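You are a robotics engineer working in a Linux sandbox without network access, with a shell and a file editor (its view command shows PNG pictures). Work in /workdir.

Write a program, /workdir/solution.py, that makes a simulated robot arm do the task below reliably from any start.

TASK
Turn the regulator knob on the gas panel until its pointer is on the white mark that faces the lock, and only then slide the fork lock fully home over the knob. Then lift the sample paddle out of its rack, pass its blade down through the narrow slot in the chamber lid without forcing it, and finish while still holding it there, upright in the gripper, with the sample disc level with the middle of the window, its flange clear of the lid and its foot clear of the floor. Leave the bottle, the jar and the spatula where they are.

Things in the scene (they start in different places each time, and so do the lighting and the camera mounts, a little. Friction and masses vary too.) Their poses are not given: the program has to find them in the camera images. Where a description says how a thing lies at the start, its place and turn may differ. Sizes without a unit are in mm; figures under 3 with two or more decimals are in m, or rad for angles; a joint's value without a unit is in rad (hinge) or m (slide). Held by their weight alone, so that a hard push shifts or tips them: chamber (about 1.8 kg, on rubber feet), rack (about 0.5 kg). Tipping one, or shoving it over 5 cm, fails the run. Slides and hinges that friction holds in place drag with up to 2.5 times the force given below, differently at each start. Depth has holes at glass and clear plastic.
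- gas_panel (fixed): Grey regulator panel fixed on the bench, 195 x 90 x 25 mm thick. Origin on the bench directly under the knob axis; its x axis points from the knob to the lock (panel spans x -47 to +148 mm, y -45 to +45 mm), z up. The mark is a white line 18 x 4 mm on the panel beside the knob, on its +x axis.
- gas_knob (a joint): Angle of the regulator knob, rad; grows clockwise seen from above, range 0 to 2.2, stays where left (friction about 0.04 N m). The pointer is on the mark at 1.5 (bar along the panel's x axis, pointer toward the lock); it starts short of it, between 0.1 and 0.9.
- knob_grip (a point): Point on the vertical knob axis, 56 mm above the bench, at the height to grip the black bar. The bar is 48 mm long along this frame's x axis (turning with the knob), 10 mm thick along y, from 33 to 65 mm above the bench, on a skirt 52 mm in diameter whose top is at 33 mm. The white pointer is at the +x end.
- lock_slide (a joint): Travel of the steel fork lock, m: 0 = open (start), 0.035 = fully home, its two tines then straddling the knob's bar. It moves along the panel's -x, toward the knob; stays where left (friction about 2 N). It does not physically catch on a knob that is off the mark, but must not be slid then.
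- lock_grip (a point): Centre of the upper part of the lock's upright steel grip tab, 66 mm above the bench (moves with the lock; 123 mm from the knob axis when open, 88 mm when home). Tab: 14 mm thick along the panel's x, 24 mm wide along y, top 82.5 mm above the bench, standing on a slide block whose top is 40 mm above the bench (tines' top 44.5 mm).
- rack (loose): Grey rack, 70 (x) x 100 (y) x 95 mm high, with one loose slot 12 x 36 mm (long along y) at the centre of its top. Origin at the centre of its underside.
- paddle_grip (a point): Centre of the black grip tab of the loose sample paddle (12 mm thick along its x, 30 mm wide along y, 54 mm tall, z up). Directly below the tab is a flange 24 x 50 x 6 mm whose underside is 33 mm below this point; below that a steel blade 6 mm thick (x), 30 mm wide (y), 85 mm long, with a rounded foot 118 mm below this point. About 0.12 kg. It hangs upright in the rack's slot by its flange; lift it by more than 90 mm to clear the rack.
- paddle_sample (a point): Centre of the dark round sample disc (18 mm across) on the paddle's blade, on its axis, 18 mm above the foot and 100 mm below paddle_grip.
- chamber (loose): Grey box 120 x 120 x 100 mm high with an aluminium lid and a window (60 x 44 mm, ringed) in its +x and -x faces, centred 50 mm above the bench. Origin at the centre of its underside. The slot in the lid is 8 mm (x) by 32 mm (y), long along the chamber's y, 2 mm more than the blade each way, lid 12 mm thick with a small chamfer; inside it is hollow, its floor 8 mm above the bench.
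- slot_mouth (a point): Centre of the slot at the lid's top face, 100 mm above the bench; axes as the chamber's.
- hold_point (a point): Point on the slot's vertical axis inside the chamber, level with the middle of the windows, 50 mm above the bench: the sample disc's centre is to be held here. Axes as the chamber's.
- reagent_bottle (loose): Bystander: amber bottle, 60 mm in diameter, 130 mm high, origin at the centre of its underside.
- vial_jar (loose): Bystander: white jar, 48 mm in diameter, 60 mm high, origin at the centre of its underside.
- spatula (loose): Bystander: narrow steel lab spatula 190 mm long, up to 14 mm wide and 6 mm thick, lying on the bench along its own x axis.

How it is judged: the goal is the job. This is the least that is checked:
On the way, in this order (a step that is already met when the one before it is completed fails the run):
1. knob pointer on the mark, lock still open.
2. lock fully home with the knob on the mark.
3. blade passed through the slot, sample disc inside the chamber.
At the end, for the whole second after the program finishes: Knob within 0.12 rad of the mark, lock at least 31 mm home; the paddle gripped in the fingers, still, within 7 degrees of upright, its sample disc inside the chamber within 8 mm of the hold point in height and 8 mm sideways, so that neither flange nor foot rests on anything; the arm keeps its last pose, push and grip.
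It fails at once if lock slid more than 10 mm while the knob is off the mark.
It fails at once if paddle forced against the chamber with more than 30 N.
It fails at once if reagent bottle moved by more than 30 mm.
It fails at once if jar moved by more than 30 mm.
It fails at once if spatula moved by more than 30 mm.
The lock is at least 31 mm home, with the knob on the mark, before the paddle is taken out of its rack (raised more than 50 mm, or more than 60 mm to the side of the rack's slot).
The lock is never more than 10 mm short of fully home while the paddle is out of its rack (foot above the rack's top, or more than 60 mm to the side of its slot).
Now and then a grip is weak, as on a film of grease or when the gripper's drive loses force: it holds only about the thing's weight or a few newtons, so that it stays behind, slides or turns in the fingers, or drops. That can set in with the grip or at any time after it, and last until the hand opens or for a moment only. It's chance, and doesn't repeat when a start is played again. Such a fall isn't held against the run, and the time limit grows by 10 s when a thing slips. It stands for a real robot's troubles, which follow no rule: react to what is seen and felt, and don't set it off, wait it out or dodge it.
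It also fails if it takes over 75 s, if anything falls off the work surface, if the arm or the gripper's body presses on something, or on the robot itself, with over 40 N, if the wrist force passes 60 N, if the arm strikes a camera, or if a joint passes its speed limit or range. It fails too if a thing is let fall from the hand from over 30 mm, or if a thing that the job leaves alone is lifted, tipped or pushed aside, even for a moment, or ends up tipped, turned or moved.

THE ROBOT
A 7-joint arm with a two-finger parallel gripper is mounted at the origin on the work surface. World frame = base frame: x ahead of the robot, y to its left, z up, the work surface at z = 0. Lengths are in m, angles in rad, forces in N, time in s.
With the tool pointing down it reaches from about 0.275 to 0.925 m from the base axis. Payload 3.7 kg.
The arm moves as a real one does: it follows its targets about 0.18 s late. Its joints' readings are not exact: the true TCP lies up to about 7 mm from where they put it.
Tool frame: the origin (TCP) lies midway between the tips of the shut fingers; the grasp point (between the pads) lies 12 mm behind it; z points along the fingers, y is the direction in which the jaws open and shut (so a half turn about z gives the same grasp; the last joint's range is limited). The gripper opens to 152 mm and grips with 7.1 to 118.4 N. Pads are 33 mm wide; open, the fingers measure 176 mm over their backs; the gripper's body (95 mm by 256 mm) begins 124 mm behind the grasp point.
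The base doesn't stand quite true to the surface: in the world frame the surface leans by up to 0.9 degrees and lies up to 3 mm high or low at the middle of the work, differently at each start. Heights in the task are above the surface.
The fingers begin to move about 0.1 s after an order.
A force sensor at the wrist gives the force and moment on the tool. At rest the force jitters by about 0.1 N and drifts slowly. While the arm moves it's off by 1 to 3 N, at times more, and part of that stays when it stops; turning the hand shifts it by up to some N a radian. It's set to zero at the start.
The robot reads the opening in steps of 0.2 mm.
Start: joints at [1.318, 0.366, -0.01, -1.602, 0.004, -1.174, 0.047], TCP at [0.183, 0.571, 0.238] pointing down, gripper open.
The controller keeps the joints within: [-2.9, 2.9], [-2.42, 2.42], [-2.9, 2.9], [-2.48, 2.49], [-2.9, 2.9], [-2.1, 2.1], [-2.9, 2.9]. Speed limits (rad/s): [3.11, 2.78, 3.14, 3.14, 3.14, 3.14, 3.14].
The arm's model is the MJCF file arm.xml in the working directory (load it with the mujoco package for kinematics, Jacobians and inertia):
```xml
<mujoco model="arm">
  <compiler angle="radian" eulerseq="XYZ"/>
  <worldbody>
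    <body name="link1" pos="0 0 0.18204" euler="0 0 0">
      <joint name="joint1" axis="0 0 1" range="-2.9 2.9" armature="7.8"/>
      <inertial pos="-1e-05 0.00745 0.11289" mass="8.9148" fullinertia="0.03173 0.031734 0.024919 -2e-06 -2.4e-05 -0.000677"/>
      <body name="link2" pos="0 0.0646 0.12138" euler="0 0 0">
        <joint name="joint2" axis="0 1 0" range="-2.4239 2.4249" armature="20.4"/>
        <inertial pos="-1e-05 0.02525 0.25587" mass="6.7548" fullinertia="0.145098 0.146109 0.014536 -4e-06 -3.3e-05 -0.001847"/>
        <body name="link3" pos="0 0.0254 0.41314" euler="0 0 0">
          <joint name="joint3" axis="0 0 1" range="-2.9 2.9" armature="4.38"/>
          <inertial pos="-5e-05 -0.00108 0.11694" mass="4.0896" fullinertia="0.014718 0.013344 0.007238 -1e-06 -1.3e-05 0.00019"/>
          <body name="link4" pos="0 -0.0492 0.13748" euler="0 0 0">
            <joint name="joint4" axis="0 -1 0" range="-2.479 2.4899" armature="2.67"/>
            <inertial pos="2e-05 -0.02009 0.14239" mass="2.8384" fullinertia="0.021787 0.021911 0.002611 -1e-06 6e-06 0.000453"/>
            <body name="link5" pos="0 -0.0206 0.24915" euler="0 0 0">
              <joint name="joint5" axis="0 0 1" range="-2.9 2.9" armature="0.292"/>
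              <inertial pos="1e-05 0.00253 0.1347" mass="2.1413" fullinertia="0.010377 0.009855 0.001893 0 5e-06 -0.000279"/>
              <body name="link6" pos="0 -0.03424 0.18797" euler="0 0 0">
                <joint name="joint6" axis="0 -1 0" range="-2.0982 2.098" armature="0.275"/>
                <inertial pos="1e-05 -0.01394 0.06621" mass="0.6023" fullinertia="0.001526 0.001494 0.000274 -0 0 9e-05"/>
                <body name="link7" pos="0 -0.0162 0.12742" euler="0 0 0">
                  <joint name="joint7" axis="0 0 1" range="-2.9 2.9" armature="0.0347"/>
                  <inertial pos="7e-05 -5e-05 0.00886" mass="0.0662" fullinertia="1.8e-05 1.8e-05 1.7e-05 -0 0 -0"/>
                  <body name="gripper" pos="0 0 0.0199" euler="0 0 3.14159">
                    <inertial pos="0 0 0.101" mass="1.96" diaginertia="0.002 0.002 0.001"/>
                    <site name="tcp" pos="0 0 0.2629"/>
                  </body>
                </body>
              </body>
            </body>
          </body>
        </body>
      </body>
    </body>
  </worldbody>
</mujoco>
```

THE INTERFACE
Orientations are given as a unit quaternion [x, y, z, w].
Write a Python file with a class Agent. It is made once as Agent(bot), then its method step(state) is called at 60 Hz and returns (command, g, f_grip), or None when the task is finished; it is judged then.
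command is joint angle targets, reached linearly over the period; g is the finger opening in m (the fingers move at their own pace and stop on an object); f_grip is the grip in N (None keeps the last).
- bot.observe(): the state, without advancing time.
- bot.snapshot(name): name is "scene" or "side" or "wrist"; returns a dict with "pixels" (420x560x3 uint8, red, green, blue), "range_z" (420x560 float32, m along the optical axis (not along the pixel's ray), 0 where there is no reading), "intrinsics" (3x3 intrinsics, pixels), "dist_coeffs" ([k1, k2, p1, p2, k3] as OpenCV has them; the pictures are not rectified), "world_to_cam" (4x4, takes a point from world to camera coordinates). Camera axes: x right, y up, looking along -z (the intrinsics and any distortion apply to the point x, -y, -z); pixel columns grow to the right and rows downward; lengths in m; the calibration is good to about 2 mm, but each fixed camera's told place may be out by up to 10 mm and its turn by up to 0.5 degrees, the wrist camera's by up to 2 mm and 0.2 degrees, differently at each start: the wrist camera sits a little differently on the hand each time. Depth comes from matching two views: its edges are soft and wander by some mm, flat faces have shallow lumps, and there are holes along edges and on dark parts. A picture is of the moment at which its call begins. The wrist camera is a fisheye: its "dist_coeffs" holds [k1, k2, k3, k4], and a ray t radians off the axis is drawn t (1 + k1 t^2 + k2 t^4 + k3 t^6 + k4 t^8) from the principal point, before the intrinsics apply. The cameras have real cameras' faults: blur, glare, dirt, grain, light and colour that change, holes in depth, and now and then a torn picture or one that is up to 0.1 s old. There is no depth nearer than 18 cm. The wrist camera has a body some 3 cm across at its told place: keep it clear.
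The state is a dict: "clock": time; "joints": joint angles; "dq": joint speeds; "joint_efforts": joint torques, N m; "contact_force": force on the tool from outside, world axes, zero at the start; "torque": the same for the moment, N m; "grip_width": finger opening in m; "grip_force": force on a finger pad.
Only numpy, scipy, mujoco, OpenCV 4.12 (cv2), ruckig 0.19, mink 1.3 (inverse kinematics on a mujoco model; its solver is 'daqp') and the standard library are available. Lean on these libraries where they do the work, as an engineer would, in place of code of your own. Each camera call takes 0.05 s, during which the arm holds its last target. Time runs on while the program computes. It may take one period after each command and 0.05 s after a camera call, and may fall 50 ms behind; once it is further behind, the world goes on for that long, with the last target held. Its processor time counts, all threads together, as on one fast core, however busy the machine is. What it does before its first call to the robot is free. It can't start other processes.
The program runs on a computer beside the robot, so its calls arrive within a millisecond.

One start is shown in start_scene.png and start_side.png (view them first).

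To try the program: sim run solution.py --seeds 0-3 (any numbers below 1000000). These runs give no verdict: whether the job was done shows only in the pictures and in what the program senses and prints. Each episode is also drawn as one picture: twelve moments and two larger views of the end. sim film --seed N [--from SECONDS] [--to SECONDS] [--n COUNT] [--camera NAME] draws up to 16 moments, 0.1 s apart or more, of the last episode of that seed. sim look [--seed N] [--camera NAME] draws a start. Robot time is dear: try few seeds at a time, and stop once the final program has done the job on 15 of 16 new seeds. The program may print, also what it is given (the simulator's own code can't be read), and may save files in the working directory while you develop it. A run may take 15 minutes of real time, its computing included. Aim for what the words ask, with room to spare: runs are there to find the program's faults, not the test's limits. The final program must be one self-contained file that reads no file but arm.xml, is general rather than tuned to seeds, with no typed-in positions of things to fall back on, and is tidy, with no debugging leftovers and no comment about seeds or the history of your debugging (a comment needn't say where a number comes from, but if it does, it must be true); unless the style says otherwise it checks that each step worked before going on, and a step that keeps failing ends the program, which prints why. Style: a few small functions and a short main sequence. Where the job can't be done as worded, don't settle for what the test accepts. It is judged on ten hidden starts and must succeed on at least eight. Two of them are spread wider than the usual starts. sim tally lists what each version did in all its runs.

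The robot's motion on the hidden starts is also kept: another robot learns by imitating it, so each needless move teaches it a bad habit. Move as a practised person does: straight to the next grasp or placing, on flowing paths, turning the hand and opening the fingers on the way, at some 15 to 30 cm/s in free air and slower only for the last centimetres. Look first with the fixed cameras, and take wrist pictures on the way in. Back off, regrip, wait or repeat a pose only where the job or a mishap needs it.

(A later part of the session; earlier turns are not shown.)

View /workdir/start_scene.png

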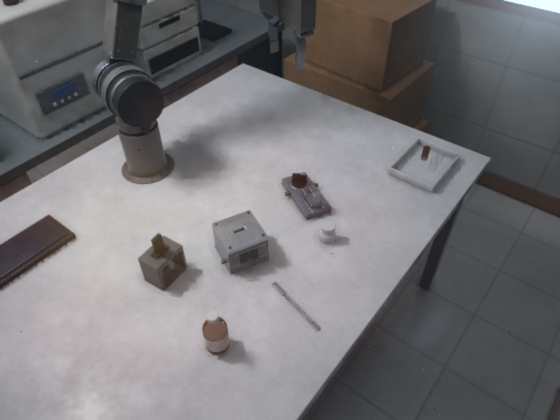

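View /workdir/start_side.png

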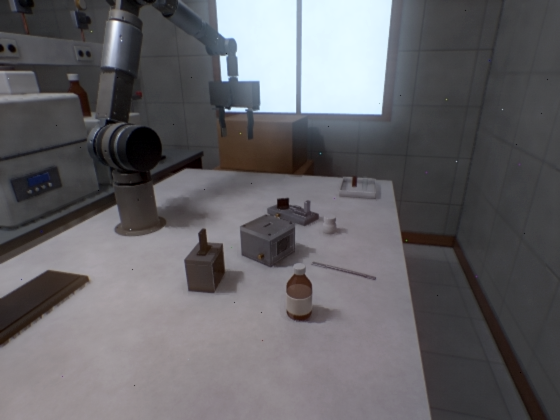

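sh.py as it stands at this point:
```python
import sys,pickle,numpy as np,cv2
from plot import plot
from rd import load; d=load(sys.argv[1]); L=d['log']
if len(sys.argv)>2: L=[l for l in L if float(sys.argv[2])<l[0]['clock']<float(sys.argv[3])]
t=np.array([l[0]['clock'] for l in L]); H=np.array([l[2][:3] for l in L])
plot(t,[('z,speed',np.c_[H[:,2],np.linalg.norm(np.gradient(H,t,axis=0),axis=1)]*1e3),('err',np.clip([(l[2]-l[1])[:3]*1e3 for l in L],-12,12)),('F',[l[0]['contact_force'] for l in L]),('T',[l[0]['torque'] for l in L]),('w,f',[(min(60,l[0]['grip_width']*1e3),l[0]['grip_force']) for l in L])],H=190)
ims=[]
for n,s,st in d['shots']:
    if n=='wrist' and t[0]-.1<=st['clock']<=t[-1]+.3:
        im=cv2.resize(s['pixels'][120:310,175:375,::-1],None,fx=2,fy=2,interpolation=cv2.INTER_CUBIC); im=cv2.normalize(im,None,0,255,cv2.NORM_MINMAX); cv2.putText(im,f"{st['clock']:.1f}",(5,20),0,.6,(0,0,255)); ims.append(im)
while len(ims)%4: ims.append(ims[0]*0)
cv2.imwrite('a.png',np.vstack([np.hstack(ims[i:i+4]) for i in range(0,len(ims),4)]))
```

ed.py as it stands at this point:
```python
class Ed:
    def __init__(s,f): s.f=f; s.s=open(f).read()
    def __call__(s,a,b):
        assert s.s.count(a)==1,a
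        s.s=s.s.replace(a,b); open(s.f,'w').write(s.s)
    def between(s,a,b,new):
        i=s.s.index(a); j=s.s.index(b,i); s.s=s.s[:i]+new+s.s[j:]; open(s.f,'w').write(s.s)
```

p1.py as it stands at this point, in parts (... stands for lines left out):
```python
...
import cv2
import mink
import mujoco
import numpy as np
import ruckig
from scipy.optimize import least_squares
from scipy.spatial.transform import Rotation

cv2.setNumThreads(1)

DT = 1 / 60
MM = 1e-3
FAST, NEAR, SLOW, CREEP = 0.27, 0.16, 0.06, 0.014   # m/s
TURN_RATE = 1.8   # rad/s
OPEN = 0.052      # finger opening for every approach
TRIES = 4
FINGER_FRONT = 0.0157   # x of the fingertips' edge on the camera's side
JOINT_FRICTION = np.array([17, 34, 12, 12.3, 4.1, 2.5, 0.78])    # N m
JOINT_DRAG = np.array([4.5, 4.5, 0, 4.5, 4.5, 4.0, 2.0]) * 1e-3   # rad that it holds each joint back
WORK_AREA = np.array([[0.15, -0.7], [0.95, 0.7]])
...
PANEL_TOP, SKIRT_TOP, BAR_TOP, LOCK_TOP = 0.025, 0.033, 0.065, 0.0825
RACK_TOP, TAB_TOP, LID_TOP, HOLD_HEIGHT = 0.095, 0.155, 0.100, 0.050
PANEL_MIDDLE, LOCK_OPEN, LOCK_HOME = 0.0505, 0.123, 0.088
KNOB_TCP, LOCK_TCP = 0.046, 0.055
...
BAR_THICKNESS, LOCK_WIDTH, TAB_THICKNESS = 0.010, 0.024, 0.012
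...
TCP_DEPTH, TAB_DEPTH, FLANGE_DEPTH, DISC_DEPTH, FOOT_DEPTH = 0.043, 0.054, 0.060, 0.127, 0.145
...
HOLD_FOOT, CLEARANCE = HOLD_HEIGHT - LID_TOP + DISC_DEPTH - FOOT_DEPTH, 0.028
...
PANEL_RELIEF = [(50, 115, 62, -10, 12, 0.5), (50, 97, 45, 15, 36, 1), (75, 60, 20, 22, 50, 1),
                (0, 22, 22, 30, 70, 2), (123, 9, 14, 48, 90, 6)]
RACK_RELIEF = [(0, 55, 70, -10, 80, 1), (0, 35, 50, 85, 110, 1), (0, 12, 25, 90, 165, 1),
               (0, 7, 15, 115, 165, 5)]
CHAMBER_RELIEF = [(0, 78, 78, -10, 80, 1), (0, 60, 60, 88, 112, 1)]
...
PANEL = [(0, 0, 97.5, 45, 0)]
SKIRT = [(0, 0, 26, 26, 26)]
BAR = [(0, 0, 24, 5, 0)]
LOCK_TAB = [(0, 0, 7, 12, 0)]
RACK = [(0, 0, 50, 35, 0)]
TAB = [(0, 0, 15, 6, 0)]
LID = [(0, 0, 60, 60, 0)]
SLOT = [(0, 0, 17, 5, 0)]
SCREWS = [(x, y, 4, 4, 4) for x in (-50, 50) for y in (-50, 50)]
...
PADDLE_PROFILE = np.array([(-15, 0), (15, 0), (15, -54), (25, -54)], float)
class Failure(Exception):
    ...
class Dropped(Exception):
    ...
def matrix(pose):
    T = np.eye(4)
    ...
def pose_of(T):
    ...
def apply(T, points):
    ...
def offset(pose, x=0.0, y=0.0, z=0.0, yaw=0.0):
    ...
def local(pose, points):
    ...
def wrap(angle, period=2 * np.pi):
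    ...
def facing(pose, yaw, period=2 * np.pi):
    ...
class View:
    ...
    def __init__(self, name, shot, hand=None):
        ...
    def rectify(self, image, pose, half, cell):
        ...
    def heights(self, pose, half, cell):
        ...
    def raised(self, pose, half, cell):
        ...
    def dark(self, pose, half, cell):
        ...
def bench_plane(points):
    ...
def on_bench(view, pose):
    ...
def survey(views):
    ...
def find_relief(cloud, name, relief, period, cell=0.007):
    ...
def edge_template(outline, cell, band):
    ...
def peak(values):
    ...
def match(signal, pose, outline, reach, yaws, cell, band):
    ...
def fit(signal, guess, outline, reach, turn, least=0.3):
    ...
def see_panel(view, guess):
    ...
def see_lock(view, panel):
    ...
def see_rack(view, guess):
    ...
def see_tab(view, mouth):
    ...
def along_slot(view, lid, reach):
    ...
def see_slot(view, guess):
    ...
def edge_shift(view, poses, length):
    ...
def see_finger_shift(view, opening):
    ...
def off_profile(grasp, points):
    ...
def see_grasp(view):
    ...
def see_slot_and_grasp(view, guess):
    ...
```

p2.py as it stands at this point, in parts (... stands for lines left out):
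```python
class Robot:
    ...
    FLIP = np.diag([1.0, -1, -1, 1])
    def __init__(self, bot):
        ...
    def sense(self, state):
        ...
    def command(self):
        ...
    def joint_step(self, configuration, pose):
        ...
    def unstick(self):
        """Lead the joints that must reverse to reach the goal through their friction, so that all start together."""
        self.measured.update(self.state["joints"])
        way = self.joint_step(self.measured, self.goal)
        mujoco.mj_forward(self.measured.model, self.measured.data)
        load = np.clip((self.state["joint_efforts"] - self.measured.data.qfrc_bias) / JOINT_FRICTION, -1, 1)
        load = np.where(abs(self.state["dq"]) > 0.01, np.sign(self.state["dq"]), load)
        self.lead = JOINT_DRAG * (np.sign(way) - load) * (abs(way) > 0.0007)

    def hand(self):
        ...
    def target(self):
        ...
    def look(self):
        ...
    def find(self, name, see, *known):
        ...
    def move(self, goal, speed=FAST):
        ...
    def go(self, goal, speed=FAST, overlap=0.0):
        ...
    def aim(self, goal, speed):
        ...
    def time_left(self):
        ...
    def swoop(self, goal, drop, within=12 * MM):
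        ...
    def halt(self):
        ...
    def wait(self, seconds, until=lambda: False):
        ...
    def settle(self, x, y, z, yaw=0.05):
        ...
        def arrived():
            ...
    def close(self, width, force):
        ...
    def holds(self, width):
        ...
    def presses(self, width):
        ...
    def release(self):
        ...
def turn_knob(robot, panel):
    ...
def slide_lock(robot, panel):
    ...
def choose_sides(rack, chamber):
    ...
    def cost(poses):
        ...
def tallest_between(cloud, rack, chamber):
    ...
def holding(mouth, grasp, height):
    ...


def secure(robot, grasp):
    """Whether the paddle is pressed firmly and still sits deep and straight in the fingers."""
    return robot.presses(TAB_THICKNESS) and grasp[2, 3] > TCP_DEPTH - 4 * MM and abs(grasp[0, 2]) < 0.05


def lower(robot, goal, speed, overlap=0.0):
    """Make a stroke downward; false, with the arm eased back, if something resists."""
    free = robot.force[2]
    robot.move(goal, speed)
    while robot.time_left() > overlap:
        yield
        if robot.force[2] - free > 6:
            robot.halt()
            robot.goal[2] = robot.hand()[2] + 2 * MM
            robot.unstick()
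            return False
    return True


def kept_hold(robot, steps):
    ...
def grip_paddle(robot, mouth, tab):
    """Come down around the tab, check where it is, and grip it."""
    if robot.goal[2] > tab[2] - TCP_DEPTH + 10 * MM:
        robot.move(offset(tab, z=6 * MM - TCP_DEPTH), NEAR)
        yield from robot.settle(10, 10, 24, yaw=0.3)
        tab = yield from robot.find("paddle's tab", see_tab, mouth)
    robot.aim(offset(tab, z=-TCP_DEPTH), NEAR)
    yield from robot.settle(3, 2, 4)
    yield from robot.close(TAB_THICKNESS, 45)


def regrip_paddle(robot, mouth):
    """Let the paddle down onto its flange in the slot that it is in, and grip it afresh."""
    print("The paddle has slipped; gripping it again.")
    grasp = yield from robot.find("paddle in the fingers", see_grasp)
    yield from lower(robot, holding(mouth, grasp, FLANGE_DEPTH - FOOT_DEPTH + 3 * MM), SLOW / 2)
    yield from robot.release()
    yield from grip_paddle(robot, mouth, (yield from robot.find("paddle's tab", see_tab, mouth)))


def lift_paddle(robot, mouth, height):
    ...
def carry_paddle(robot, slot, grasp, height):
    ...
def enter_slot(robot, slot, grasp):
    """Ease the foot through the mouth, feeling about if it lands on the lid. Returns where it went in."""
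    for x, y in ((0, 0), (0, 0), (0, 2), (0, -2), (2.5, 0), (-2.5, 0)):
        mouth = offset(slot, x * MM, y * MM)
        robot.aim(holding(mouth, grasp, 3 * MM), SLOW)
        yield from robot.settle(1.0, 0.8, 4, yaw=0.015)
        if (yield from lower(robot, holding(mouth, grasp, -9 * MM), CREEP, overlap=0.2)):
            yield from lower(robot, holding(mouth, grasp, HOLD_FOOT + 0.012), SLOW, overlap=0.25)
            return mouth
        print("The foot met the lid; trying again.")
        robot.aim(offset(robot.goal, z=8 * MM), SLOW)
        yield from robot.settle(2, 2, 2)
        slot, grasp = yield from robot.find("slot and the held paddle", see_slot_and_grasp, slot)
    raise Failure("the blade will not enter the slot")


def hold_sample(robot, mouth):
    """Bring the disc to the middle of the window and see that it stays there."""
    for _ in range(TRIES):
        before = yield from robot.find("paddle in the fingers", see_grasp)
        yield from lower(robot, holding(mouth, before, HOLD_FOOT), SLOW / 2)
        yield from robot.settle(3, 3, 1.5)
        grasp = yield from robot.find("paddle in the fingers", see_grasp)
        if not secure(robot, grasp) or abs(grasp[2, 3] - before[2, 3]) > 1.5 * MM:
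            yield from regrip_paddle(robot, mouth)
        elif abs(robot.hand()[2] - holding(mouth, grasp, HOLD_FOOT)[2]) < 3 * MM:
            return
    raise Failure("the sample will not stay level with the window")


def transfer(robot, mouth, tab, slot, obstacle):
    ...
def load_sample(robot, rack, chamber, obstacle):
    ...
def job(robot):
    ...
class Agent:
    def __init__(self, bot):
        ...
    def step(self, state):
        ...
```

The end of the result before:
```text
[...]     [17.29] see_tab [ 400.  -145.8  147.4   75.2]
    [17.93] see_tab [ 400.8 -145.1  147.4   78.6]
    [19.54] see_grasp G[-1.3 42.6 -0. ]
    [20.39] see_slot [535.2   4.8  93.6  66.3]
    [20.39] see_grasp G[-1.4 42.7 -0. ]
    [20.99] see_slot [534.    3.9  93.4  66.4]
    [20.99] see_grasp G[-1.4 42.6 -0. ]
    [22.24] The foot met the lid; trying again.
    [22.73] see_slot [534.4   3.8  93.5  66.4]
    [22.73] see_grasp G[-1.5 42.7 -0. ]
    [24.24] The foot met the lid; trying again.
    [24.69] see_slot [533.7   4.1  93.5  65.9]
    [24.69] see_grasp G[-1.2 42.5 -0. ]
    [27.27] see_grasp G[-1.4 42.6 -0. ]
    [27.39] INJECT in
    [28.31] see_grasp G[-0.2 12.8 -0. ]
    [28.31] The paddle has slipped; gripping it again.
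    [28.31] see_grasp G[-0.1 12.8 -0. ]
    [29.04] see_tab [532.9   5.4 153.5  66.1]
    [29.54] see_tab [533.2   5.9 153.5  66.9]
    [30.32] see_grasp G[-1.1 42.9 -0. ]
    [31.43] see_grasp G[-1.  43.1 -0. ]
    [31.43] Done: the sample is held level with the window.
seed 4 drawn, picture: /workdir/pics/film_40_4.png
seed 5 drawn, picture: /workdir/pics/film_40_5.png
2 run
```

```bash
cd /workdir; python sh.py 45328 19 32; cp b.png c.png; python sh.py 41496 19 33; python -c "
import cv2,numpy as np;cv2.imwrite('b.png',np.vstack([cv2.imread('b.png')[:760],cv2.imread('c.png')[:760]]))"
```

View /workdir/b.png

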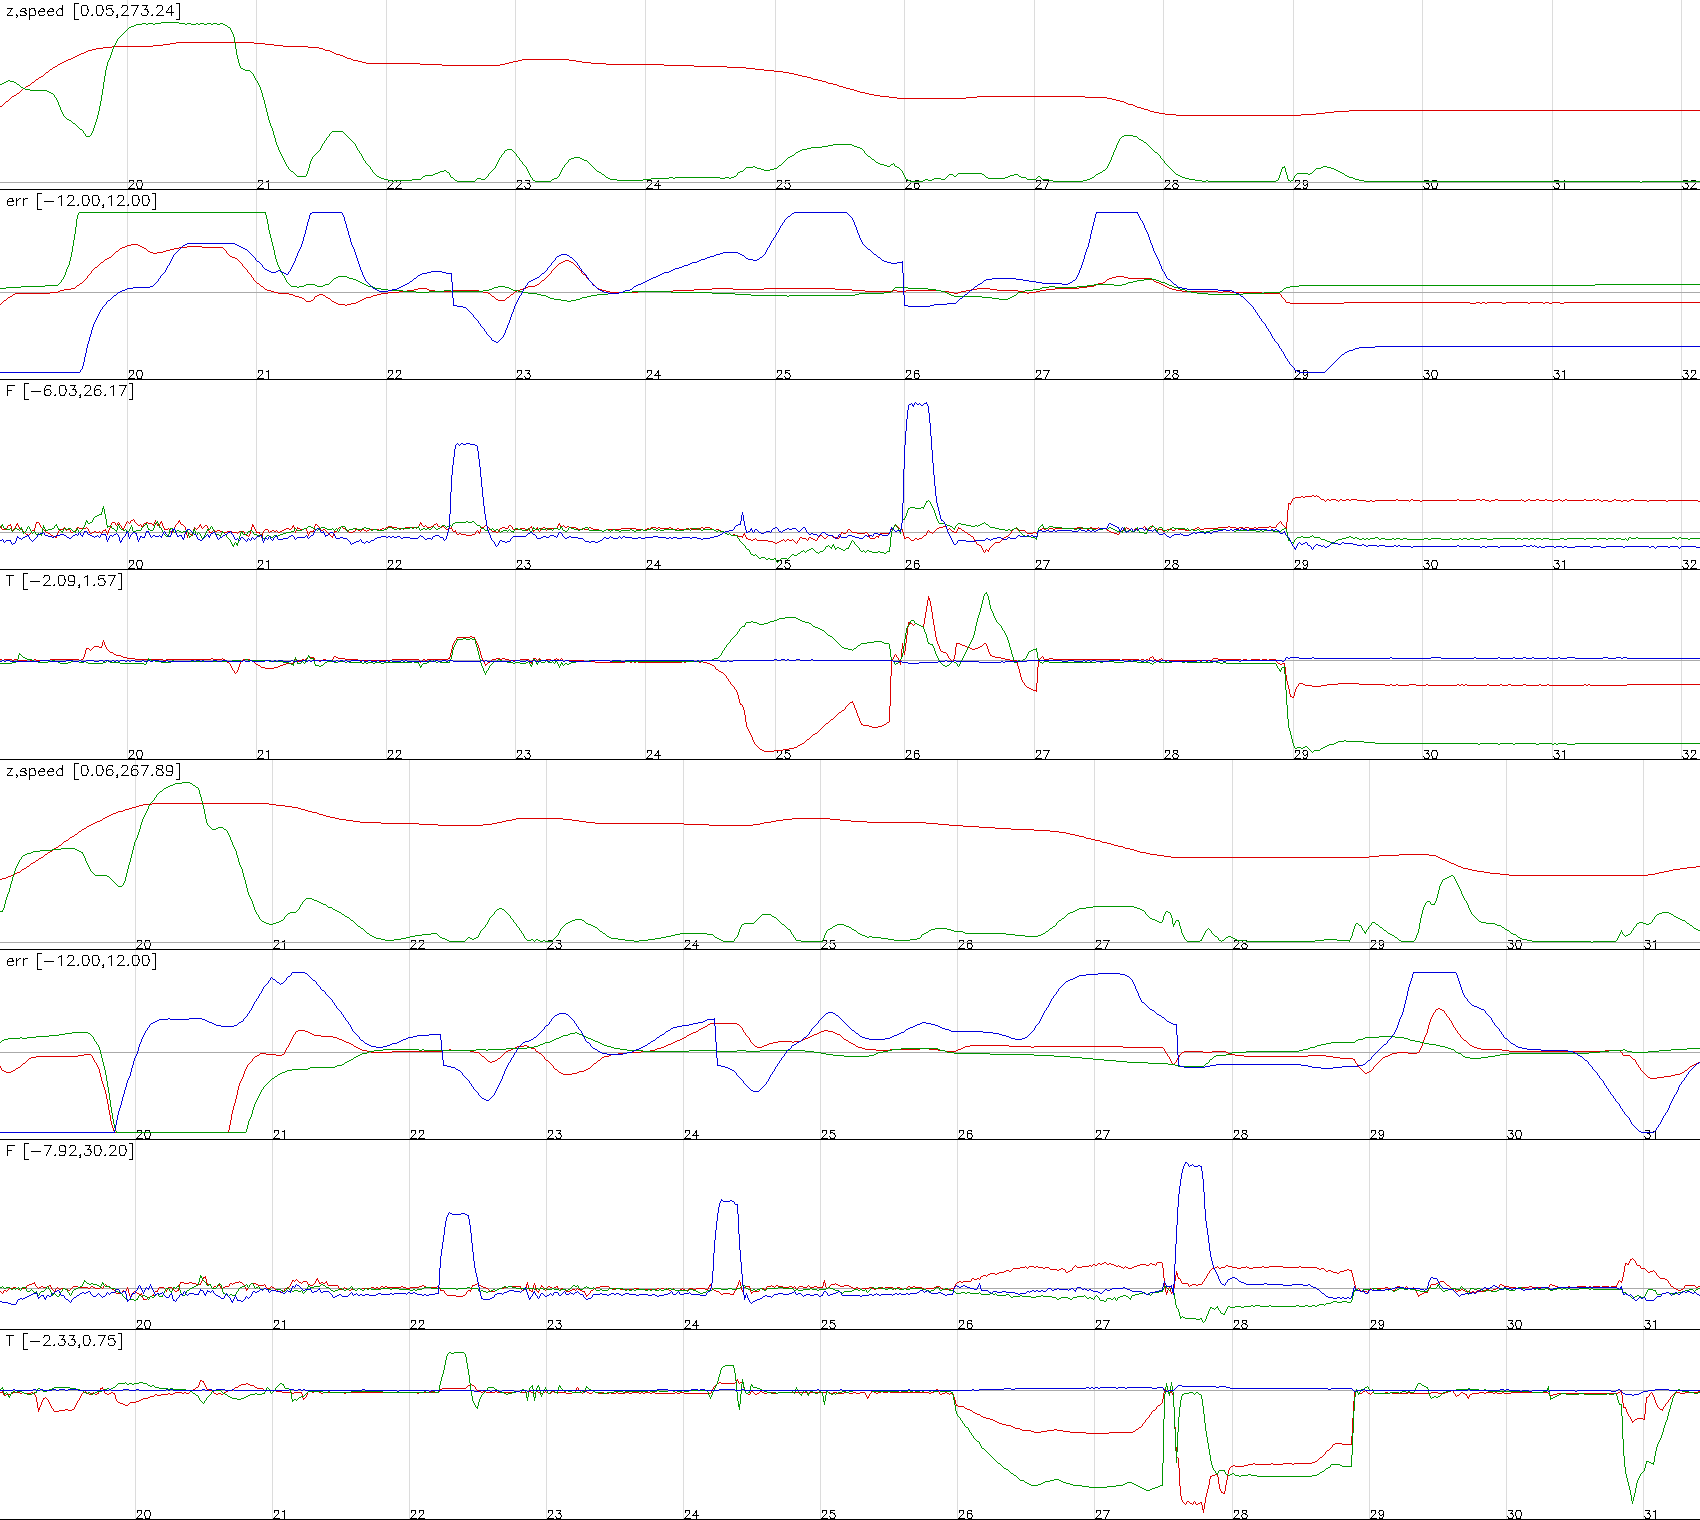

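```bash
cd /workdir; python - <<'E'
from ed import Ed
r=Ed('p1.py')
r("FAST, NEAR, SLOW, CREEP = 0.27, 0.16, 0.06, 0.014 ","FAST, NEAR, SLOW, GENTLE, CREEP = 0.27, 0.16, 0.055, 0.023, 0.014 ")
r=Ed('p2.py')
r("self.lead = JOINT_DRAG","self.lead += JOINT_DRAG")
r('''def lower(robot, goal, speed, overlap=0.0):
    """Make a stroke downward; false, with the arm eased back, if something resists."""
    free = robot.force[2]
    robot.move(goal, speed)''','''def feel_to(robot, goal, speed, overlap=0.0):
    """Make a stroke with the paddle; false, with the arm eased back, if something resists from below."""
    free = robot.force[2]
    robot.aim(goal, speed)''')
r.s=r.s.replace("lower(robot","feel_to(robot").replace("SLOW / 2","GENTLE")
r('''        robot.aim(offset(robot.goal, z=8 * MM), SLOW)
        yield from robot.settle(2, 2, 2)
''','''        yield from robot.go(offset(robot.goal, z=10 * MM), SLOW)
        yield from robot.settle(1.5, 1.5, 1.5)
''')
r('''        yield from feel_to(robot, holding(mouth, before, HOLD_FOOT), GENTLE)
''','''        yield from feel_to(robot, holding(mouth, before, HOLD_FOOT + trim), GENTLE)
''')
r('''it stays there."""
''','''it stays there."""
    trim = 0.0
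''')
r('''        if not secure(robot, grasp) or abs''','''        short = holding(mouth, grasp, HOLD_FOOT)[2] - robot.hand()[2]
        if not secure(robot, grasp) or abs''')
r('''        elif abs(robot.hand()[2] - holding(mouth, grasp, HOLD_FOOT)[2]) < 3 * MM:
            return
''','''            trim = 0.0
        elif abs(short) < 3 * MM:
            return
        else:
            trim += short
''')
E
cat p1.py p2.py dbg.py inj.py > fault_test.py; sed -i "s/z<.148,.06/z<.165,.4/" inj.py; cat p1.py p2.py dbg.py inj.py > fault_test2.py; (sim run fault_test.py --seeds 4; sim run fault_test2.py --seeds 5) | grep -v 'see_[pl]'; python sh.py 45328 19 39; cp b.png c.png; python sh.py 41496 19 39; python -c "
import cv2,numpy as np;cv2.imwrite('b.png',np.vstack([cv2.imread('b.png')[:570],cv2.imread('c.png')[:570]]))"
```

View /workdir/b.png

```text
seed 4: ran (37.2 s, 0.27 s of it while the program computed)
  peaks (forces smoothed over 0.04 s; joint_speed as a share of its limit): {'wrist_N': 26.88, 'joint_speed': 0.57}
  printed:
    [0.05] key 41496
    [0.05] tallest_between 0.1058
    [5.88] The knob is 0.12 rad from the mark; gripping it again.
    [10.50] The lock is 20 mm short; gripping it again.
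    [14.38] see_tab [622.6   2.7 150.5 -82.8]
    [15.07] see_tab [622.8   1.5 150.5 -82.5]
    [16.30] INJECT lift
    [16.42] see_grasp G[-1.6 42.2 22.3]
    [16.60] The paddle has slipped; gripping it again.
    [16.60] see_grasp G[-4.7 -8.4 47.3]
    [16.82] The paddle has left the fingers; looking for it in the nearest slot.
    [17.13] see_tab [624.1   2.6 150.6 -82. ]
    [17.78] see_tab [624.6   3.3 150.6 -85.2]
    [18.75] see_grasp G[-0.7 42.7 -0. ]
    [19.00] The paddle has slipped; gripping it again.
    [19.00] see_grasp G[-0.2 41.1 -0. ]
    [19.87] see_tab [621.7   2.3 150.6 -83.7]
    [21.53] see_grasp G[-2.2 43.1 -0. ]
    [22.90] see_slot [ 591.4 -328.3   96.2 -106.6]
    [22.90] see_grasp G[-2.2 43.2 -0. ]
    [23.33] see_slot [ 592.  -327.6   96.3 -106.6]
    [23.33] see_grasp G[-2.1 43.1 -0. ]
    [24.68] The foot met the lid; trying again.
    [25.27] see_slot [ 591.6 -327.4   96.3 -106.5]
    [25.27] see_grasp G[-2.4 43.1 -0. ]
    [28.02] see_grasp G[-2.  43.1 -0. ]
    [28.15] INJECT in
    [28.88] see_grasp G[-2.2 14.5 -0. ]
    [28.88] The paddle has slipped; gripping it again.
    [28.88] see_grasp G[-2.3 14.8 22.7]
    [29.60] see_tab [ 593.3 -327.5  156.3 -108.8]
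    [29.98] see_tab [ 593.6 -328.1  156.3 -106.8]
    [30.78] see_grasp G[-0.6 43.2 -0. ]
    [31.05] see_grasp G[-0.8 43.3 -0. ]
    [31.05] see_grasp G[-0.5 43.3 -0. ]
    [33.58] see_grasp G[-0.8 43.3 -0. ]
    [33.58] see_grasp G[-0.6 43.4 -0. ]
    [35.85] see_grasp G[-0.7 43.4 -0. ]
    [35.85] Done: the sample is held level with the window.
seed 4 drawn, picture: /workdir/pics/film_41_4.png
1 run
seed 5: ran (31.27 s, 0.32 s of it while the program computed)
  peaks (forces smoothed over 0.04 s; joint_speed as a share of its limit): {'wrist_N': 19.99, 'joint_speed': 0.57}
  printed:
    [0.05] key 45328
    [0.05] tallest_between 0.1045
    [6.02] The knob is 0.12 rad from the mark; gripping it again.
    [10.38] The lock is 22 mm short; gripping it again.
    [14.78] see_tab [ 400.8 -145.6  147.2   70.3]
    [15.50] see_tab [ 401.2 -146.7  147.2   74.3]
    [16.73] INJECT lift
    [16.85] see_grasp G[-1.2 42.9 -0. ]
    [17.08] The paddle has slipped; gripping it again.
    [17.08] see_grasp G[-0.4 -6.4 -0. ]
    [17.20] The paddle has left the fingers; looking for it in the nearest slot.
    [17.52] see_tab [ 401.7 -145.4  147.3   75.5]
    [18.15] see_tab [ 401.2 -146.3  147.3   75.5]
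    [19.77] see_grasp G[-0.4 42.8 -0. ]
    [20.60] see_slot [535.1   4.8  93.6  66.4]
    [20.60] see_grasp G[-0.7 42.8 -0. ]
    [21.22] see_slot [533.9   4.1  93.4  66.3]
    [21.22] see_grasp G[-0.7 42.8 -0. ]
    [22.47] The foot met the lid; trying again.
    [23.05] see_slot [534.3   3.7  93.4  66.4]
    [23.05] see_grasp G[-0.8 42.7 -0. ]
    [25.67] INJECT in
    [25.90] see_grasp G[-0.2 24.2 -0. ]
    [26.65] see_grasp G[-1.7 12.1 -0. ]
    [26.65] The paddle has slipped; gripping it again.
    [26.65] see_grasp G[-1.4 12.1 -0. ]
    [27.42] see_tab [535.6   3.7 153.4  67.2]
    [27.87] see_tab [535.2   3.8 153.4  75. ]
    [28.73] see_grasp G[ 0.  43.1 -0. ]
    [29.92] see_grasp G[ 0.3 43.2 -0. ]
    [29.92] Done: the sample is held level with the window.
seed 5 drawn, picture: /workdir/pics/film_42_5.png
1 run
```

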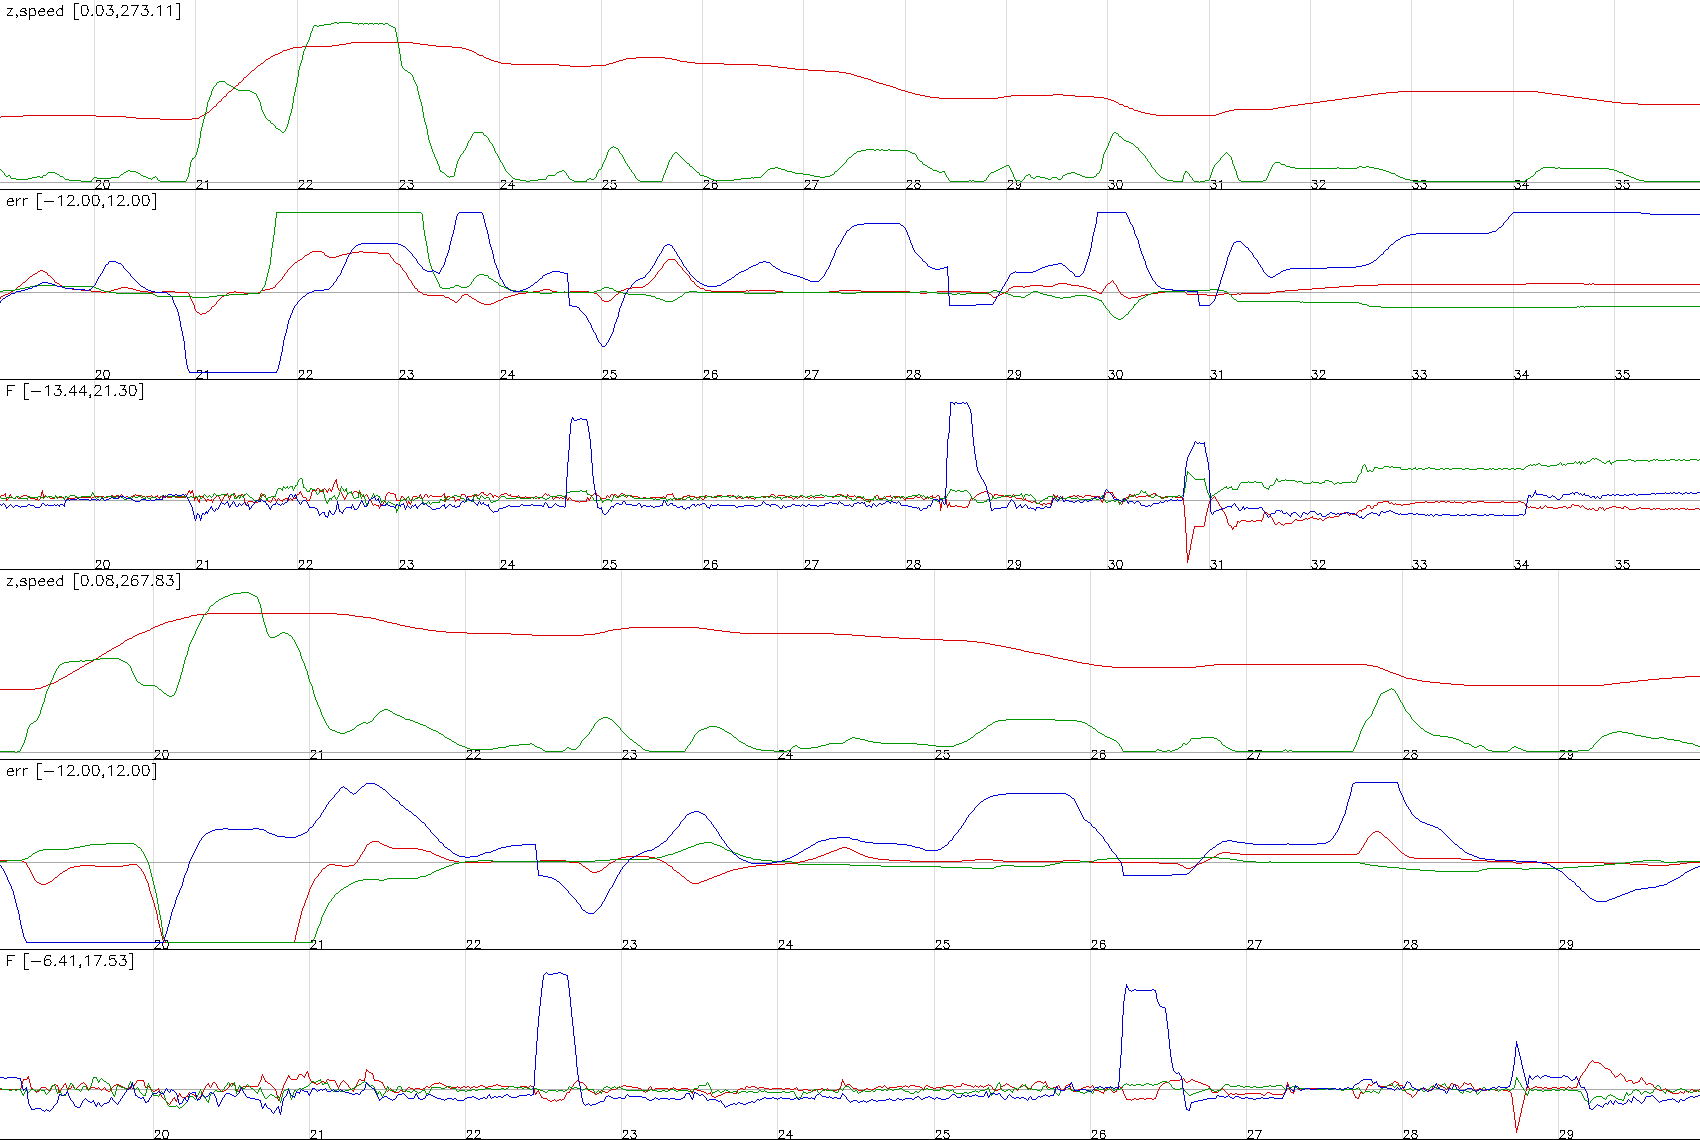

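```bash
cd /workdir; python - <<'E'
from ed import Ed
r=Ed('p2.py')
r("    free = robot.force[2]\n","    limit = robot.force[2] + 6 if goal[2] < robot.hand()[2] else np.inf\n")
r("robot.force[2] - free > 6","robot.force[2] > limit")
r("        yield from feel_to(robot, holding(mouth, before","        free = yield from feel_to(robot, holding(mouth, before")
r("        else:\n            trim += short","        elif free:   # friction has held the arm back\n            trim += short")
r("if robot.goal[2] > tab[2] - TCP_DEPTH + 10 * MM:","if robot.goal[2] > tab[2]:")
r('''mouth, (yield from robot.find("paddle's tab", see_tab, mouth)))''',"mouth, offset(mouth, z=FLANGE_DEPTH))")
E
cat p1.py p2.py > solution.py; wc solution.py; awk 'length>120' solution.py; sed -n '/-- moving/,$p' solution.py; sim run solution.py --seeds 100-107
```

```text
  738  4418 34542 solution.py
# ---------------------------------------------------------------- moving

class Robot:
    """Moves the hand by straight strokes; strokes that overlap in time add up to a flowing path."""
    FLIP = np.diag([1.0, -1, -1, 1])

    def __init__(self, bot):
        model = mujoco.MjModel.from_xml_path("arm.xml")
        self.ordered, self.measured = mink.Configuration(model), mink.Configuration(model)
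        self.reach = mink.FrameTask("tcp", "site", 1.0, 1.0)
        self.elbow = mink.PostureTask(model, [0, 0, 0.02, 0, 0, 0, 0])
        self.bot, self.state = bot, bot.observe()
        self.ordered.update(self.state["joints"])
        self.elbow.set_target(self.state["joints"])
        self.goal, self.strokes, self.lead = self.hand(), [], np.zeros(7)
        self.opening, self.grip, self.force = self.state["grip_width"], 30.0, np.zeros(3)
        shot = bot.snapshot("wrist")
        self.mount = shot["world_to_cam"] @ matrix(self.goal)
        self.finger_shift = see_finger_shift(View("wrist", shot, self.goal), self.opening)

    def sense(self, state):
        self.state = state
        self.force = self.force + 0.4 * (state["contact_force"] - self.force)

    def command(self):
        """Advance the strokes by one period."""
        self.strokes = [(change, profile, t + DT) for change, profile, t in self.strokes if t + DT < profile.duration]
        step = self.joint_step(self.ordered, self.target())
        self.ordered.update(self.ordered.q + step / max(1, abs(step).max() / (2.5 * DT)))
        if np.linalg.norm(self.force) < 4:   # in free air the controller soon makes up for friction itself
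            self.lead *= 1 - 4 * DT
        return np.clip(self.ordered.q + self.lead, -2.88, 2.88), self.opening, self.grip

    def joint_step(self, configuration, pose):
        self.reach.set_target(mink.SE3.from_matrix(matrix(pose) @ self.FLIP))
        return mink.solve_ik(configuration, [self.reach, self.elbow], 1.0, "daqp", damping=1e-6)

    def unstick(self):
        """Lead the joints that must reverse to reach the goal through their friction, so that all start together."""
        self.measured.update(self.state["joints"])
        way = self.joint_step(self.measured, self.goal)
        mujoco.mj_forward(self.measured.model, self.measured.data)
        load = np.clip((self.state["joint_efforts"] - self.measured.data.qfrc_bias) / JOINT_FRICTION, -1, 1)
        load = np.where(abs(self.state["dq"]) > 0.01, np.sign(self.state["dq"]), load)
        self.lead += JOINT_DRAG * (np.sign(way) - load) * (abs(way) > 0.0007)

    def hand(self):
        self.measured.update(self.state["joints"])
        return pose_of(self.measured.get_transform_frame_to_world("tcp", "site").as_matrix() @ self.FLIP)

    def target(self):
        return self.goal - sum(change * profile.at_time(t)[0][0] for change, profile, t in self.strokes)

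    def look(self):
        """A wrist picture, corrected for the camera's mounting."""
        shot = dict(self.bot.snapshot("wrist"))
        hand = pose_of(np.linalg.inv(shot["world_to_cam"]) @ self.mount)
        shot["world_to_cam"] = self.mount @ np.linalg.inv(matrix(offset(hand, *-self.finger_shift)))
        return View("wrist", shot, hand)

    def find(self, name, see, *known):
        """What see makes of a wrist picture, taking a few more if it makes nothing of it."""
        for _ in range(5):
            found = see(self.look(), *known)
            if found is not None:
                return found
            yield from self.wait(0.15)
        raise Failure(f"the wrist camera does not show the {name}")

    def move(self, goal, speed=FAST):
        """Start a stroke from the last goal to this one."""
        change = goal - self.goal
        seconds = max(np.linalg.norm(change[:3]) / speed, np.abs(change[3:] * [1, 3, 3]).max() / TURN_RATE, 0.01)
        request, profile = ruckig.InputParameter(1), ruckig.Trajectory(1)
        request.current_position, request.target_position = [1], [0]
        request.max_velocity, request.max_acceleration, request.max_jerk = [1 / seconds], [4 / seconds], [30 / seconds]
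        ruckig.Ruckig(1).calculate(request, profile)
        self.strokes.append((change, profile, 0.0))
        self.goal = goal

    def go(self, goal, speed=FAST, overlap=0.0):
        """Make a stroke, handing over to what follows when overlap seconds of it are left."""
        self.move(goal, speed)
        yield
        while self.time_left() > overlap:
            yield

    def aim(self, goal, speed):
        """Start a short stroke that has to be true."""
        self.move(goal, speed)
        self.unstick()

    def time_left(self):
        return max((profile.duration - t for _, profile, t in self.strokes), default=0)

    def swoop(self, goal, drop, within=12 * MM):
        """Curve down onto the goal from drop above it; hands over once the hand is nearly over it."""
        yield from self.go(offset(goal, z=drop), overlap=0.15)
        self.move(goal, drop / 0.35)
        yield from self.wait(1.0, lambda: np.linalg.norm(local(goal, self.hand()[:3])[:2]) < within)

    def halt(self):
        self.goal, self.strokes = self.target(), []

    def wait(self, seconds, until=lambda: False):
        end = self.state["clock"] + seconds
        while self.state["clock"] < end and not until():
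            yield

    def settle(self, x, y, z, yaw=0.05):
        """Wait for the arm to catch up with its goal, to within these mm along the hand's axes."""
        def arrived():
            hand = self.hand()
            near = (abs(local(self.goal, hand[:3])) / MM < (x, y, z)).all()
            return near and abs(wrap(hand[3] - self.goal[3])) < yaw
        yield from self.wait(self.time_left() + 0.7, arrived)

    def close(self, width, force):
        """Shut the fingers, gently at the last; true if they stop on something of about this width."""
        self.grip = force
        while self.opening > width - 3 * MM:
            self.opening -= max(MM, 0.25 * (self.opening - width - 3 * MM))
            yield
        self.opening = 0.0
        yield from self.wait(0.6, lambda: self.presses(width))
        return self.holds(width) and np.linalg.norm(self.force) < 40

    def holds(self, width):
        return abs(self.state["grip_width"] - width) < 4 * MM

    def presses(self, width):
        return self.holds(width) and self.state["grip_force"] > 0.6 * self.grip

    def release(self):
        self.opening = OPEN
        yield from self.wait(1.0, lambda: self.state["grip_width"] > OPEN - 12 * MM)


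# ---------------------------------------------------------------- the job

def turn_knob(robot, panel):
    """Bring the pointer onto the mark. Returns the panel's pose as seen from close by."""
    robot.opening = OPEN
    for _ in range(2):   # a second time only if the fixed cameras took one end of the panel for the other
        guess = facing(panel, np.arctan2(panel[1], panel[0]) - 0.5)
        yield from robot.swoop(offset(guess, z=BAR_TOP + 0.03, yaw=1.0), 0.04)
        panel, angle = yield from robot.find("knob", see_panel, guess)
        if abs(panel[3] - guess[3]) < 1:
            break
    robot.move(offset(panel, z=KNOB_TCP + 6 * MM, yaw=angle), NEAR)
    yield from robot.settle(10, 10, 24, yaw=0.5)
    panel, angle = yield from robot.find("knob", see_panel, panel)
    for _ in range(TRIES):
        robot.aim(offset(panel, z=KNOB_TCP, yaw=angle), NEAR)
        yield from robot.settle(3, 2, 5, yaw=0.1)
        if (yield from robot.close(BAR_THICKNESS, 20)):
            robot.move(offset(panel, z=KNOB_TCP))
            yield from robot.settle(5, 5, 5, yaw=0.02)
        yield from robot.release()
        panel, angle = yield from robot.find("knob", see_panel, panel)
        if abs(angle) < 0.06:
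            return panel
        print(f"The knob is {angle:.2f} rad from the mark; gripping it again.")
    raise Failure("the knob will not come onto the mark")


def slide_lock(robot, panel):
    """Slide the lock home. The open fingers pass on either side of the fork and its tab."""
    place = LOCK_OPEN
    for attempt in range(TRIES):
        robot.move(offset(panel, x=place, z=LOCK_TCP), 0.22)
        yield from robot.settle(5, 1.5, 3)
        if (yield from robot.close(LOCK_WIDTH, 14 + 6 * attempt)):
            # The arm yields to the lock's drag, so it is aimed a little past the stop.
            robot.aim(offset(panel, x=LOCK_HOME - (5 + attempt) * MM, z=LOCK_TCP), SLOW)
            yield from robot.wait(robot.time_left() + 0.1)
        yield from robot.release()
        place = yield from robot.find("lock", see_lock, panel)
        if place < LOCK_HOME + 3 * MM:
            return
        print(f"The lock is {(place - LOCK_HOME) / MM:.0f} mm short; gripping it again.")
    raise Failure("the lock will not go home")


def choose_sides(rack, chamber):
    """Of the two ways round to grip, the one in the wrist's range with the camera toward the chamber."""
    def cost(poses):
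        twist = max(abs(pose[3] - np.arctan2(pose[1], pose[0])) for pose in poses)
        return twist + 10 * (twist > 2.6) + 2 * (local(poses[0], chamber[:3])[0] < -0.05)
    racks = [facing(offset(rack, yaw=turn), np.arctan2(rack[1], rack[0])) for turn in (0, np.pi)]
    return min(((pose, facing(chamber, pose[3], np.pi)) for pose in racks), key=cost)


def tallest_between(cloud, rack, chamber):
    """Height of what the paddle's foot has to pass over."""
    way = chamber[:2] - rack[:2]
    x, y, z = local(np.r_[rack[:2], 0, np.arctan2(way[1], way[0]), 0, 0], cloud).T
    heights = np.sort(z[(x > 0.07) & (x < np.linalg.norm(way)) & (abs(y) < 0.04)])
    return heights[:-15].max(initial=LID_TOP)


def holding(mouth, grasp, height):
    """The hand's pose that has the paddle upright over the mouth, its foot at this height above it."""
    top = offset(mouth, z=height + FOOT_DEPTH)
    return facing(pose_of(matrix(top) @ np.linalg.inv(grasp)), mouth[3])


def secure(robot, grasp):
    """Whether the paddle is pressed firmly and still sits deep and straight in the fingers."""
    return robot.presses(TAB_THICKNESS) and grasp[2, 3] > TCP_DEPTH - 4 * MM and abs(grasp[0, 2]) < 0.05


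def feel_to(robot, goal, speed, overlap=0.0):
    """Make a stroke with the paddle; false, with the arm eased back, if something resists from below."""
    limit = robot.force[2] + 6 if goal[2] < robot.hand()[2] else np.inf
    robot.aim(goal, speed)
    while robot.time_left() > overlap:
        yield
        if robot.force[2] > limit:
            robot.halt()
            robot.goal[2] = robot.hand()[2] + 2 * MM
            robot.unstick()
            return False
    return True


def kept_hold(robot, steps):
    """Run the steps; break off and return false as soon as the fingers shut on nothing."""
    for _ in steps:
        yield
        if robot.state["grip_width"] < TAB_THICKNESS - 3 * MM:
            robot.halt()
            robot.goal[2] = max(robot.goal[2], robot.hand()[2])
            return False
    return True


def grip_paddle(robot, mouth, tab):
    """Come down around the tab, check where it is, and grip it."""
    if robot.goal[2] > tab[2]:
        robot.move(offset(tab, z=6 * MM - TCP_DEPTH), NEAR)
        yield from robot.settle(10, 10, 24, yaw=0.3)
        tab = yield from robot.find("paddle's tab", see_tab, mouth)
    robot.aim(offset(tab, z=-TCP_DEPTH), NEAR)
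    yield from robot.settle(3, 2, 4)
    yield from robot.close(TAB_THICKNESS, 45)


def regrip_paddle(robot, mouth):
    """Let the paddle down onto its flange in the slot that it is in, and grip it afresh."""
    print("The paddle has slipped; gripping it again.")
    grasp = yield from robot.find("paddle in the fingers", see_grasp)
    yield from feel_to(robot, holding(mouth, grasp, FLANGE_DEPTH - FOOT_DEPTH + 3 * MM), GENTLE)
    yield from robot.release()
    yield from grip_paddle(robot, mouth, offset(mouth, z=FLANGE_DEPTH))


def lift_paddle(robot, mouth, height):
    """Raise the foot to this height over the rack, making sure on the way that the paddle comes along."""
    for _ in range(TRIES):
        robot.aim(offset(robot.goal, z=FOOT_DEPTH - FLANGE_DEPTH + height), NEAR)
        yield from robot.wait(robot.time_left() - 0.32, lambda: not robot.presses(TAB_THICKNESS))
        grasp = yield from robot.find("paddle in the fingers", see_grasp)
        if secure(robot, grasp):
            yield from robot.wait(robot.time_left() - 0.3)
            return grasp
        robot.halt()
        yield from robot.settle(3, 3, 3)
        yield from regrip_paddle(robot, mouth)
    raise Failure("the paddle keeps slipping as it is lifted")


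def carry_paddle(robot, slot, grasp, height):
    """Bring the foot over the slot at this height. Returns the slot's mouth and the grasp, seen from there."""
    start = robot.goal
    yield from robot.go(holding(slot, grasp, height), overlap=0.35)
    slot, grasp = yield from robot.find("slot and the held paddle", see_slot_and_grasp, slot)
    # Stopping a little short spares the joints a reversal in the last correction.
    goal = holding(slot, grasp, 0.014)
    goal[:2] += 3 * MM * (start - goal)[:2] / np.linalg.norm((start - goal)[:2])
    yield from robot.swoop(goal, height - 0.014, within=4 * MM)
    return (yield from robot.find("slot and the held paddle", see_slot_and_grasp, slot))


def enter_slot(robot, slot, grasp):
    """Ease the foot through the mouth, feeling about if it lands on the lid. Returns where it went in."""
    for x, y in ((0, 0), (0, 0), (0, 2), (0, -2), (2.5, 0), (-2.5, 0)):
        mouth = offset(slot, x * MM, y * MM)
        robot.aim(holding(mouth, grasp, 3 * MM), SLOW)
        yield from robot.settle(1.0, 0.8, 4, yaw=0.015)
        if (yield from feel_to(robot, holding(mouth, grasp, -9 * MM), CREEP, overlap=0.2)):
            yield from feel_to(robot, holding(mouth, grasp, HOLD_FOOT + 0.012), SLOW, overlap=0.25)
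            return mouth
        print("The foot met the lid; trying again.")
        yield from robot.go(offset(robot.goal, z=10 * MM), SLOW)
        yield from robot.settle(1.5, 1.5, 1.5)
        slot, grasp = yield from robot.find("slot and the held paddle", see_slot_and_grasp, slot)
    raise Failure("the blade will not enter the slot")


def hold_sample(robot, mouth):
    """Bring the disc to the middle of the window and see that it stays there."""
    trim = 0.0
    for _ in range(TRIES):
        before = yield from robot.find("paddle in the fingers", see_grasp)
        free = yield from feel_to(robot, holding(mouth, before, HOLD_FOOT + trim), GENTLE)
        yield from robot.settle(3, 3, 1.5)
        grasp = yield from robot.find("paddle in the fingers", see_grasp)
        short = holding(mouth, grasp, HOLD_FOOT)[2] - robot.hand()[2]
        if not secure(robot, grasp) or abs(grasp[2, 3] - before[2, 3]) > 1.5 * MM:
            yield from regrip_paddle(robot, mouth)
            trim = 0.0
        elif abs(short) < 3 * MM:
            return
        elif free:   # friction has held the arm back
            trim += short
    raise Failure("the sample will not stay level with the window")


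def transfer(robot, mouth, tab, slot, obstacle):
    """Take the paddle from the mouth that it hangs in to its place in the chamber."""
    yield from grip_paddle(robot, mouth, tab)
    if mouth is not slot:
        grasp = yield from lift_paddle(robot, mouth, obstacle + CLEARANCE - RACK_TOP)
        slot, grasp = yield from carry_paddle(robot, slot, grasp, obstacle + CLEARANCE - LID_TOP)
        slot = yield from enter_slot(robot, slot, grasp)
    yield from hold_sample(robot, slot)


def load_sample(robot, rack, chamber, obstacle):
    """Fetch and place the paddle; if it drops into either slot, take it up again from there."""
    yield from robot.go(offset(robot.goal, z=TAB_TOP + 0.04 - LOCK_TCP), overlap=0.52)
    yield from robot.swoop(offset(rack, z=TAB_TOP + 0.02), 0.03, within=20 * MM)
    mouth, tab = yield from robot.find("paddle in its rack", see_rack, rack)
    slot = np.r_[chamber[:2], mouth[2] - RACK_TOP + LID_TOP, chamber[3], mouth[4:]]
    for _ in range(TRIES):
        if (yield from kept_hold(robot, transfer(robot, mouth, tab, slot, obstacle))):
            return
        print("The paddle has left the fingers; looking for it in the nearest slot.")
        yield from robot.release()
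        if np.linalg.norm((robot.goal - slot)[:2]) < np.linalg.norm((robot.goal - rack)[:2]):
            mouth = slot = yield from robot.find("chamber's lid", see_slot, slot)
            tab = yield from robot.find("dropped paddle in the chamber", see_tab, slot)
        else:
            mouth, tab = yield from robot.find("dropped paddle in its rack", see_rack, rack)
        yield from robot.go(offset(tab, z=robot.goal[2] - tab[2]), NEAR, overlap=0.2)
    raise Failure("the paddle keeps dropping")


def job(robot):
    views = [View(name, robot.bot.snapshot(name)) for name in ("scene", "side")]
    cloud = survey(views)
    panel = find_relief(cloud, "gas panel", PANEL_RELIEF, 2 * np.pi)
    rack = offset(find_relief(cloud, "rack", RACK_RELIEF, np.pi), yaw=np.pi / 2)
    chamber = find_relief(cloud, "chamber", CHAMBER_RELIEF, np.pi / 2)
    chamber = along_slot(views[0], offset(on_bench(views[0], chamber), z=LID_TOP), 18)
    rack, chamber = choose_sides(rack, chamber)
    obstacle = tallest_between(cloud, rack, chamber)

    panel = yield from turn_knob(robot, panel)
    yield from slide_lock(robot, panel)
    yield from load_sample(robot, rack, chamber, obstacle)
    print("Done: the sample is held level with the window.")


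class Agent:
    def __init__(self, bot):
        self.robot = Robot(bot)
        self.job = job(self.robot)

    def step(self, state):
        self.robot.sense(state)
        try:
            next(self.job)
        except StopIteration:
            return None
        except Failure as reason:
            print(f"Stopped: {reason}.")
            return None
        return self.robot.command()
seed 100: ran (19.97 s, 0.27 s of it while the program computed)
  peaks (forces smoothed over 0.04 s; joint_speed as a share of its limit): {'wrist_N': 20.04, 'joint_speed': 0.57}
  printed:
    Done: the sample is held level with the window.
seed 101: ran (18.72 s, 0.26 s of it while the program computed)
  peaks (forces smoothed over 0.04 s; joint_speed as a share of its limit): {'wrist_N': 30.39, 'joint_speed': 0.5}
  printed:
    Done: the sample is held level with the window.
seed 102: ran (18.89 s, 0.29 s of it while the program computed)
  peaks (forces smoothed over 0.04 s; joint_speed as a share of its limit): {'wrist_N': 31.72, 'joint_speed': 0.56}
  printed:
    Done: the sample is held level with the window.
seed 103: ran (20.62 s, 0.28 s of it while the program computed)
  peaks (forces smoothed over 0.04 s; joint_speed as a share of its limit): {'wrist_N': 10.75, 'joint_speed': 0.57}
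  printed:
    Done: the sample is held level with the window.
seed 104: ran (19.27 s, 0.31 s of it while the program computed)
  peaks (forces smoothed over 0.04 s; joint_speed as a share of its limit): {'wrist_N': 31.38, 'joint_speed': 0.57}
  printed:
    Done: the sample is held level with the window.
seed 105: ran (18.97 s, 0.28 s of it while the program computed)
  peaks (forces smoothed over 0.04 s; joint_speed as a share of its limit): {'wrist_N': 18.79, 'joint_speed': 0.54}
  printed:
    Done: the sample is held level with the window.
seed 106: ran (19.52 s, 0.25 s of it while the program computed)
  peaks (forces smoothed over 0.04 s; joint_speed as a share of its limit): {'wrist_N': 13.2, 'joint_speed': 0.57}
  printed:
    Done: the sample is held level with the window.
seed 107: ran (19.69 s, 0.29 s of it while the program computed)
  peaks (forces smoothed over 0.04 s; joint_speed as a share of its limit): {'wrist_N': 18.23, 'joint_speed': 0.55}
  printed:
    Done: the sample is held level with the window.
seed 100 drawn, picture: /workdir/pics/film_50_100.png
seed 101 drawn, picture: /workdir/pics/film_50_101.png
seed 102 drawn, picture: /workdir/pics/film_50_102.png
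seed 103 drawn, picture: /workdir/pics/film_50_103.png
seed 104 drawn, picture: /workdir/pics/film_50_104.png
seed 105 drawn, picture: /workdir/pics/film_50_105.png
seed 106 drawn, picture: /workdir/pics/film_50_106.png
seed 107 drawn, picture: /workdir/pics/film_50_107.png
8 run
```

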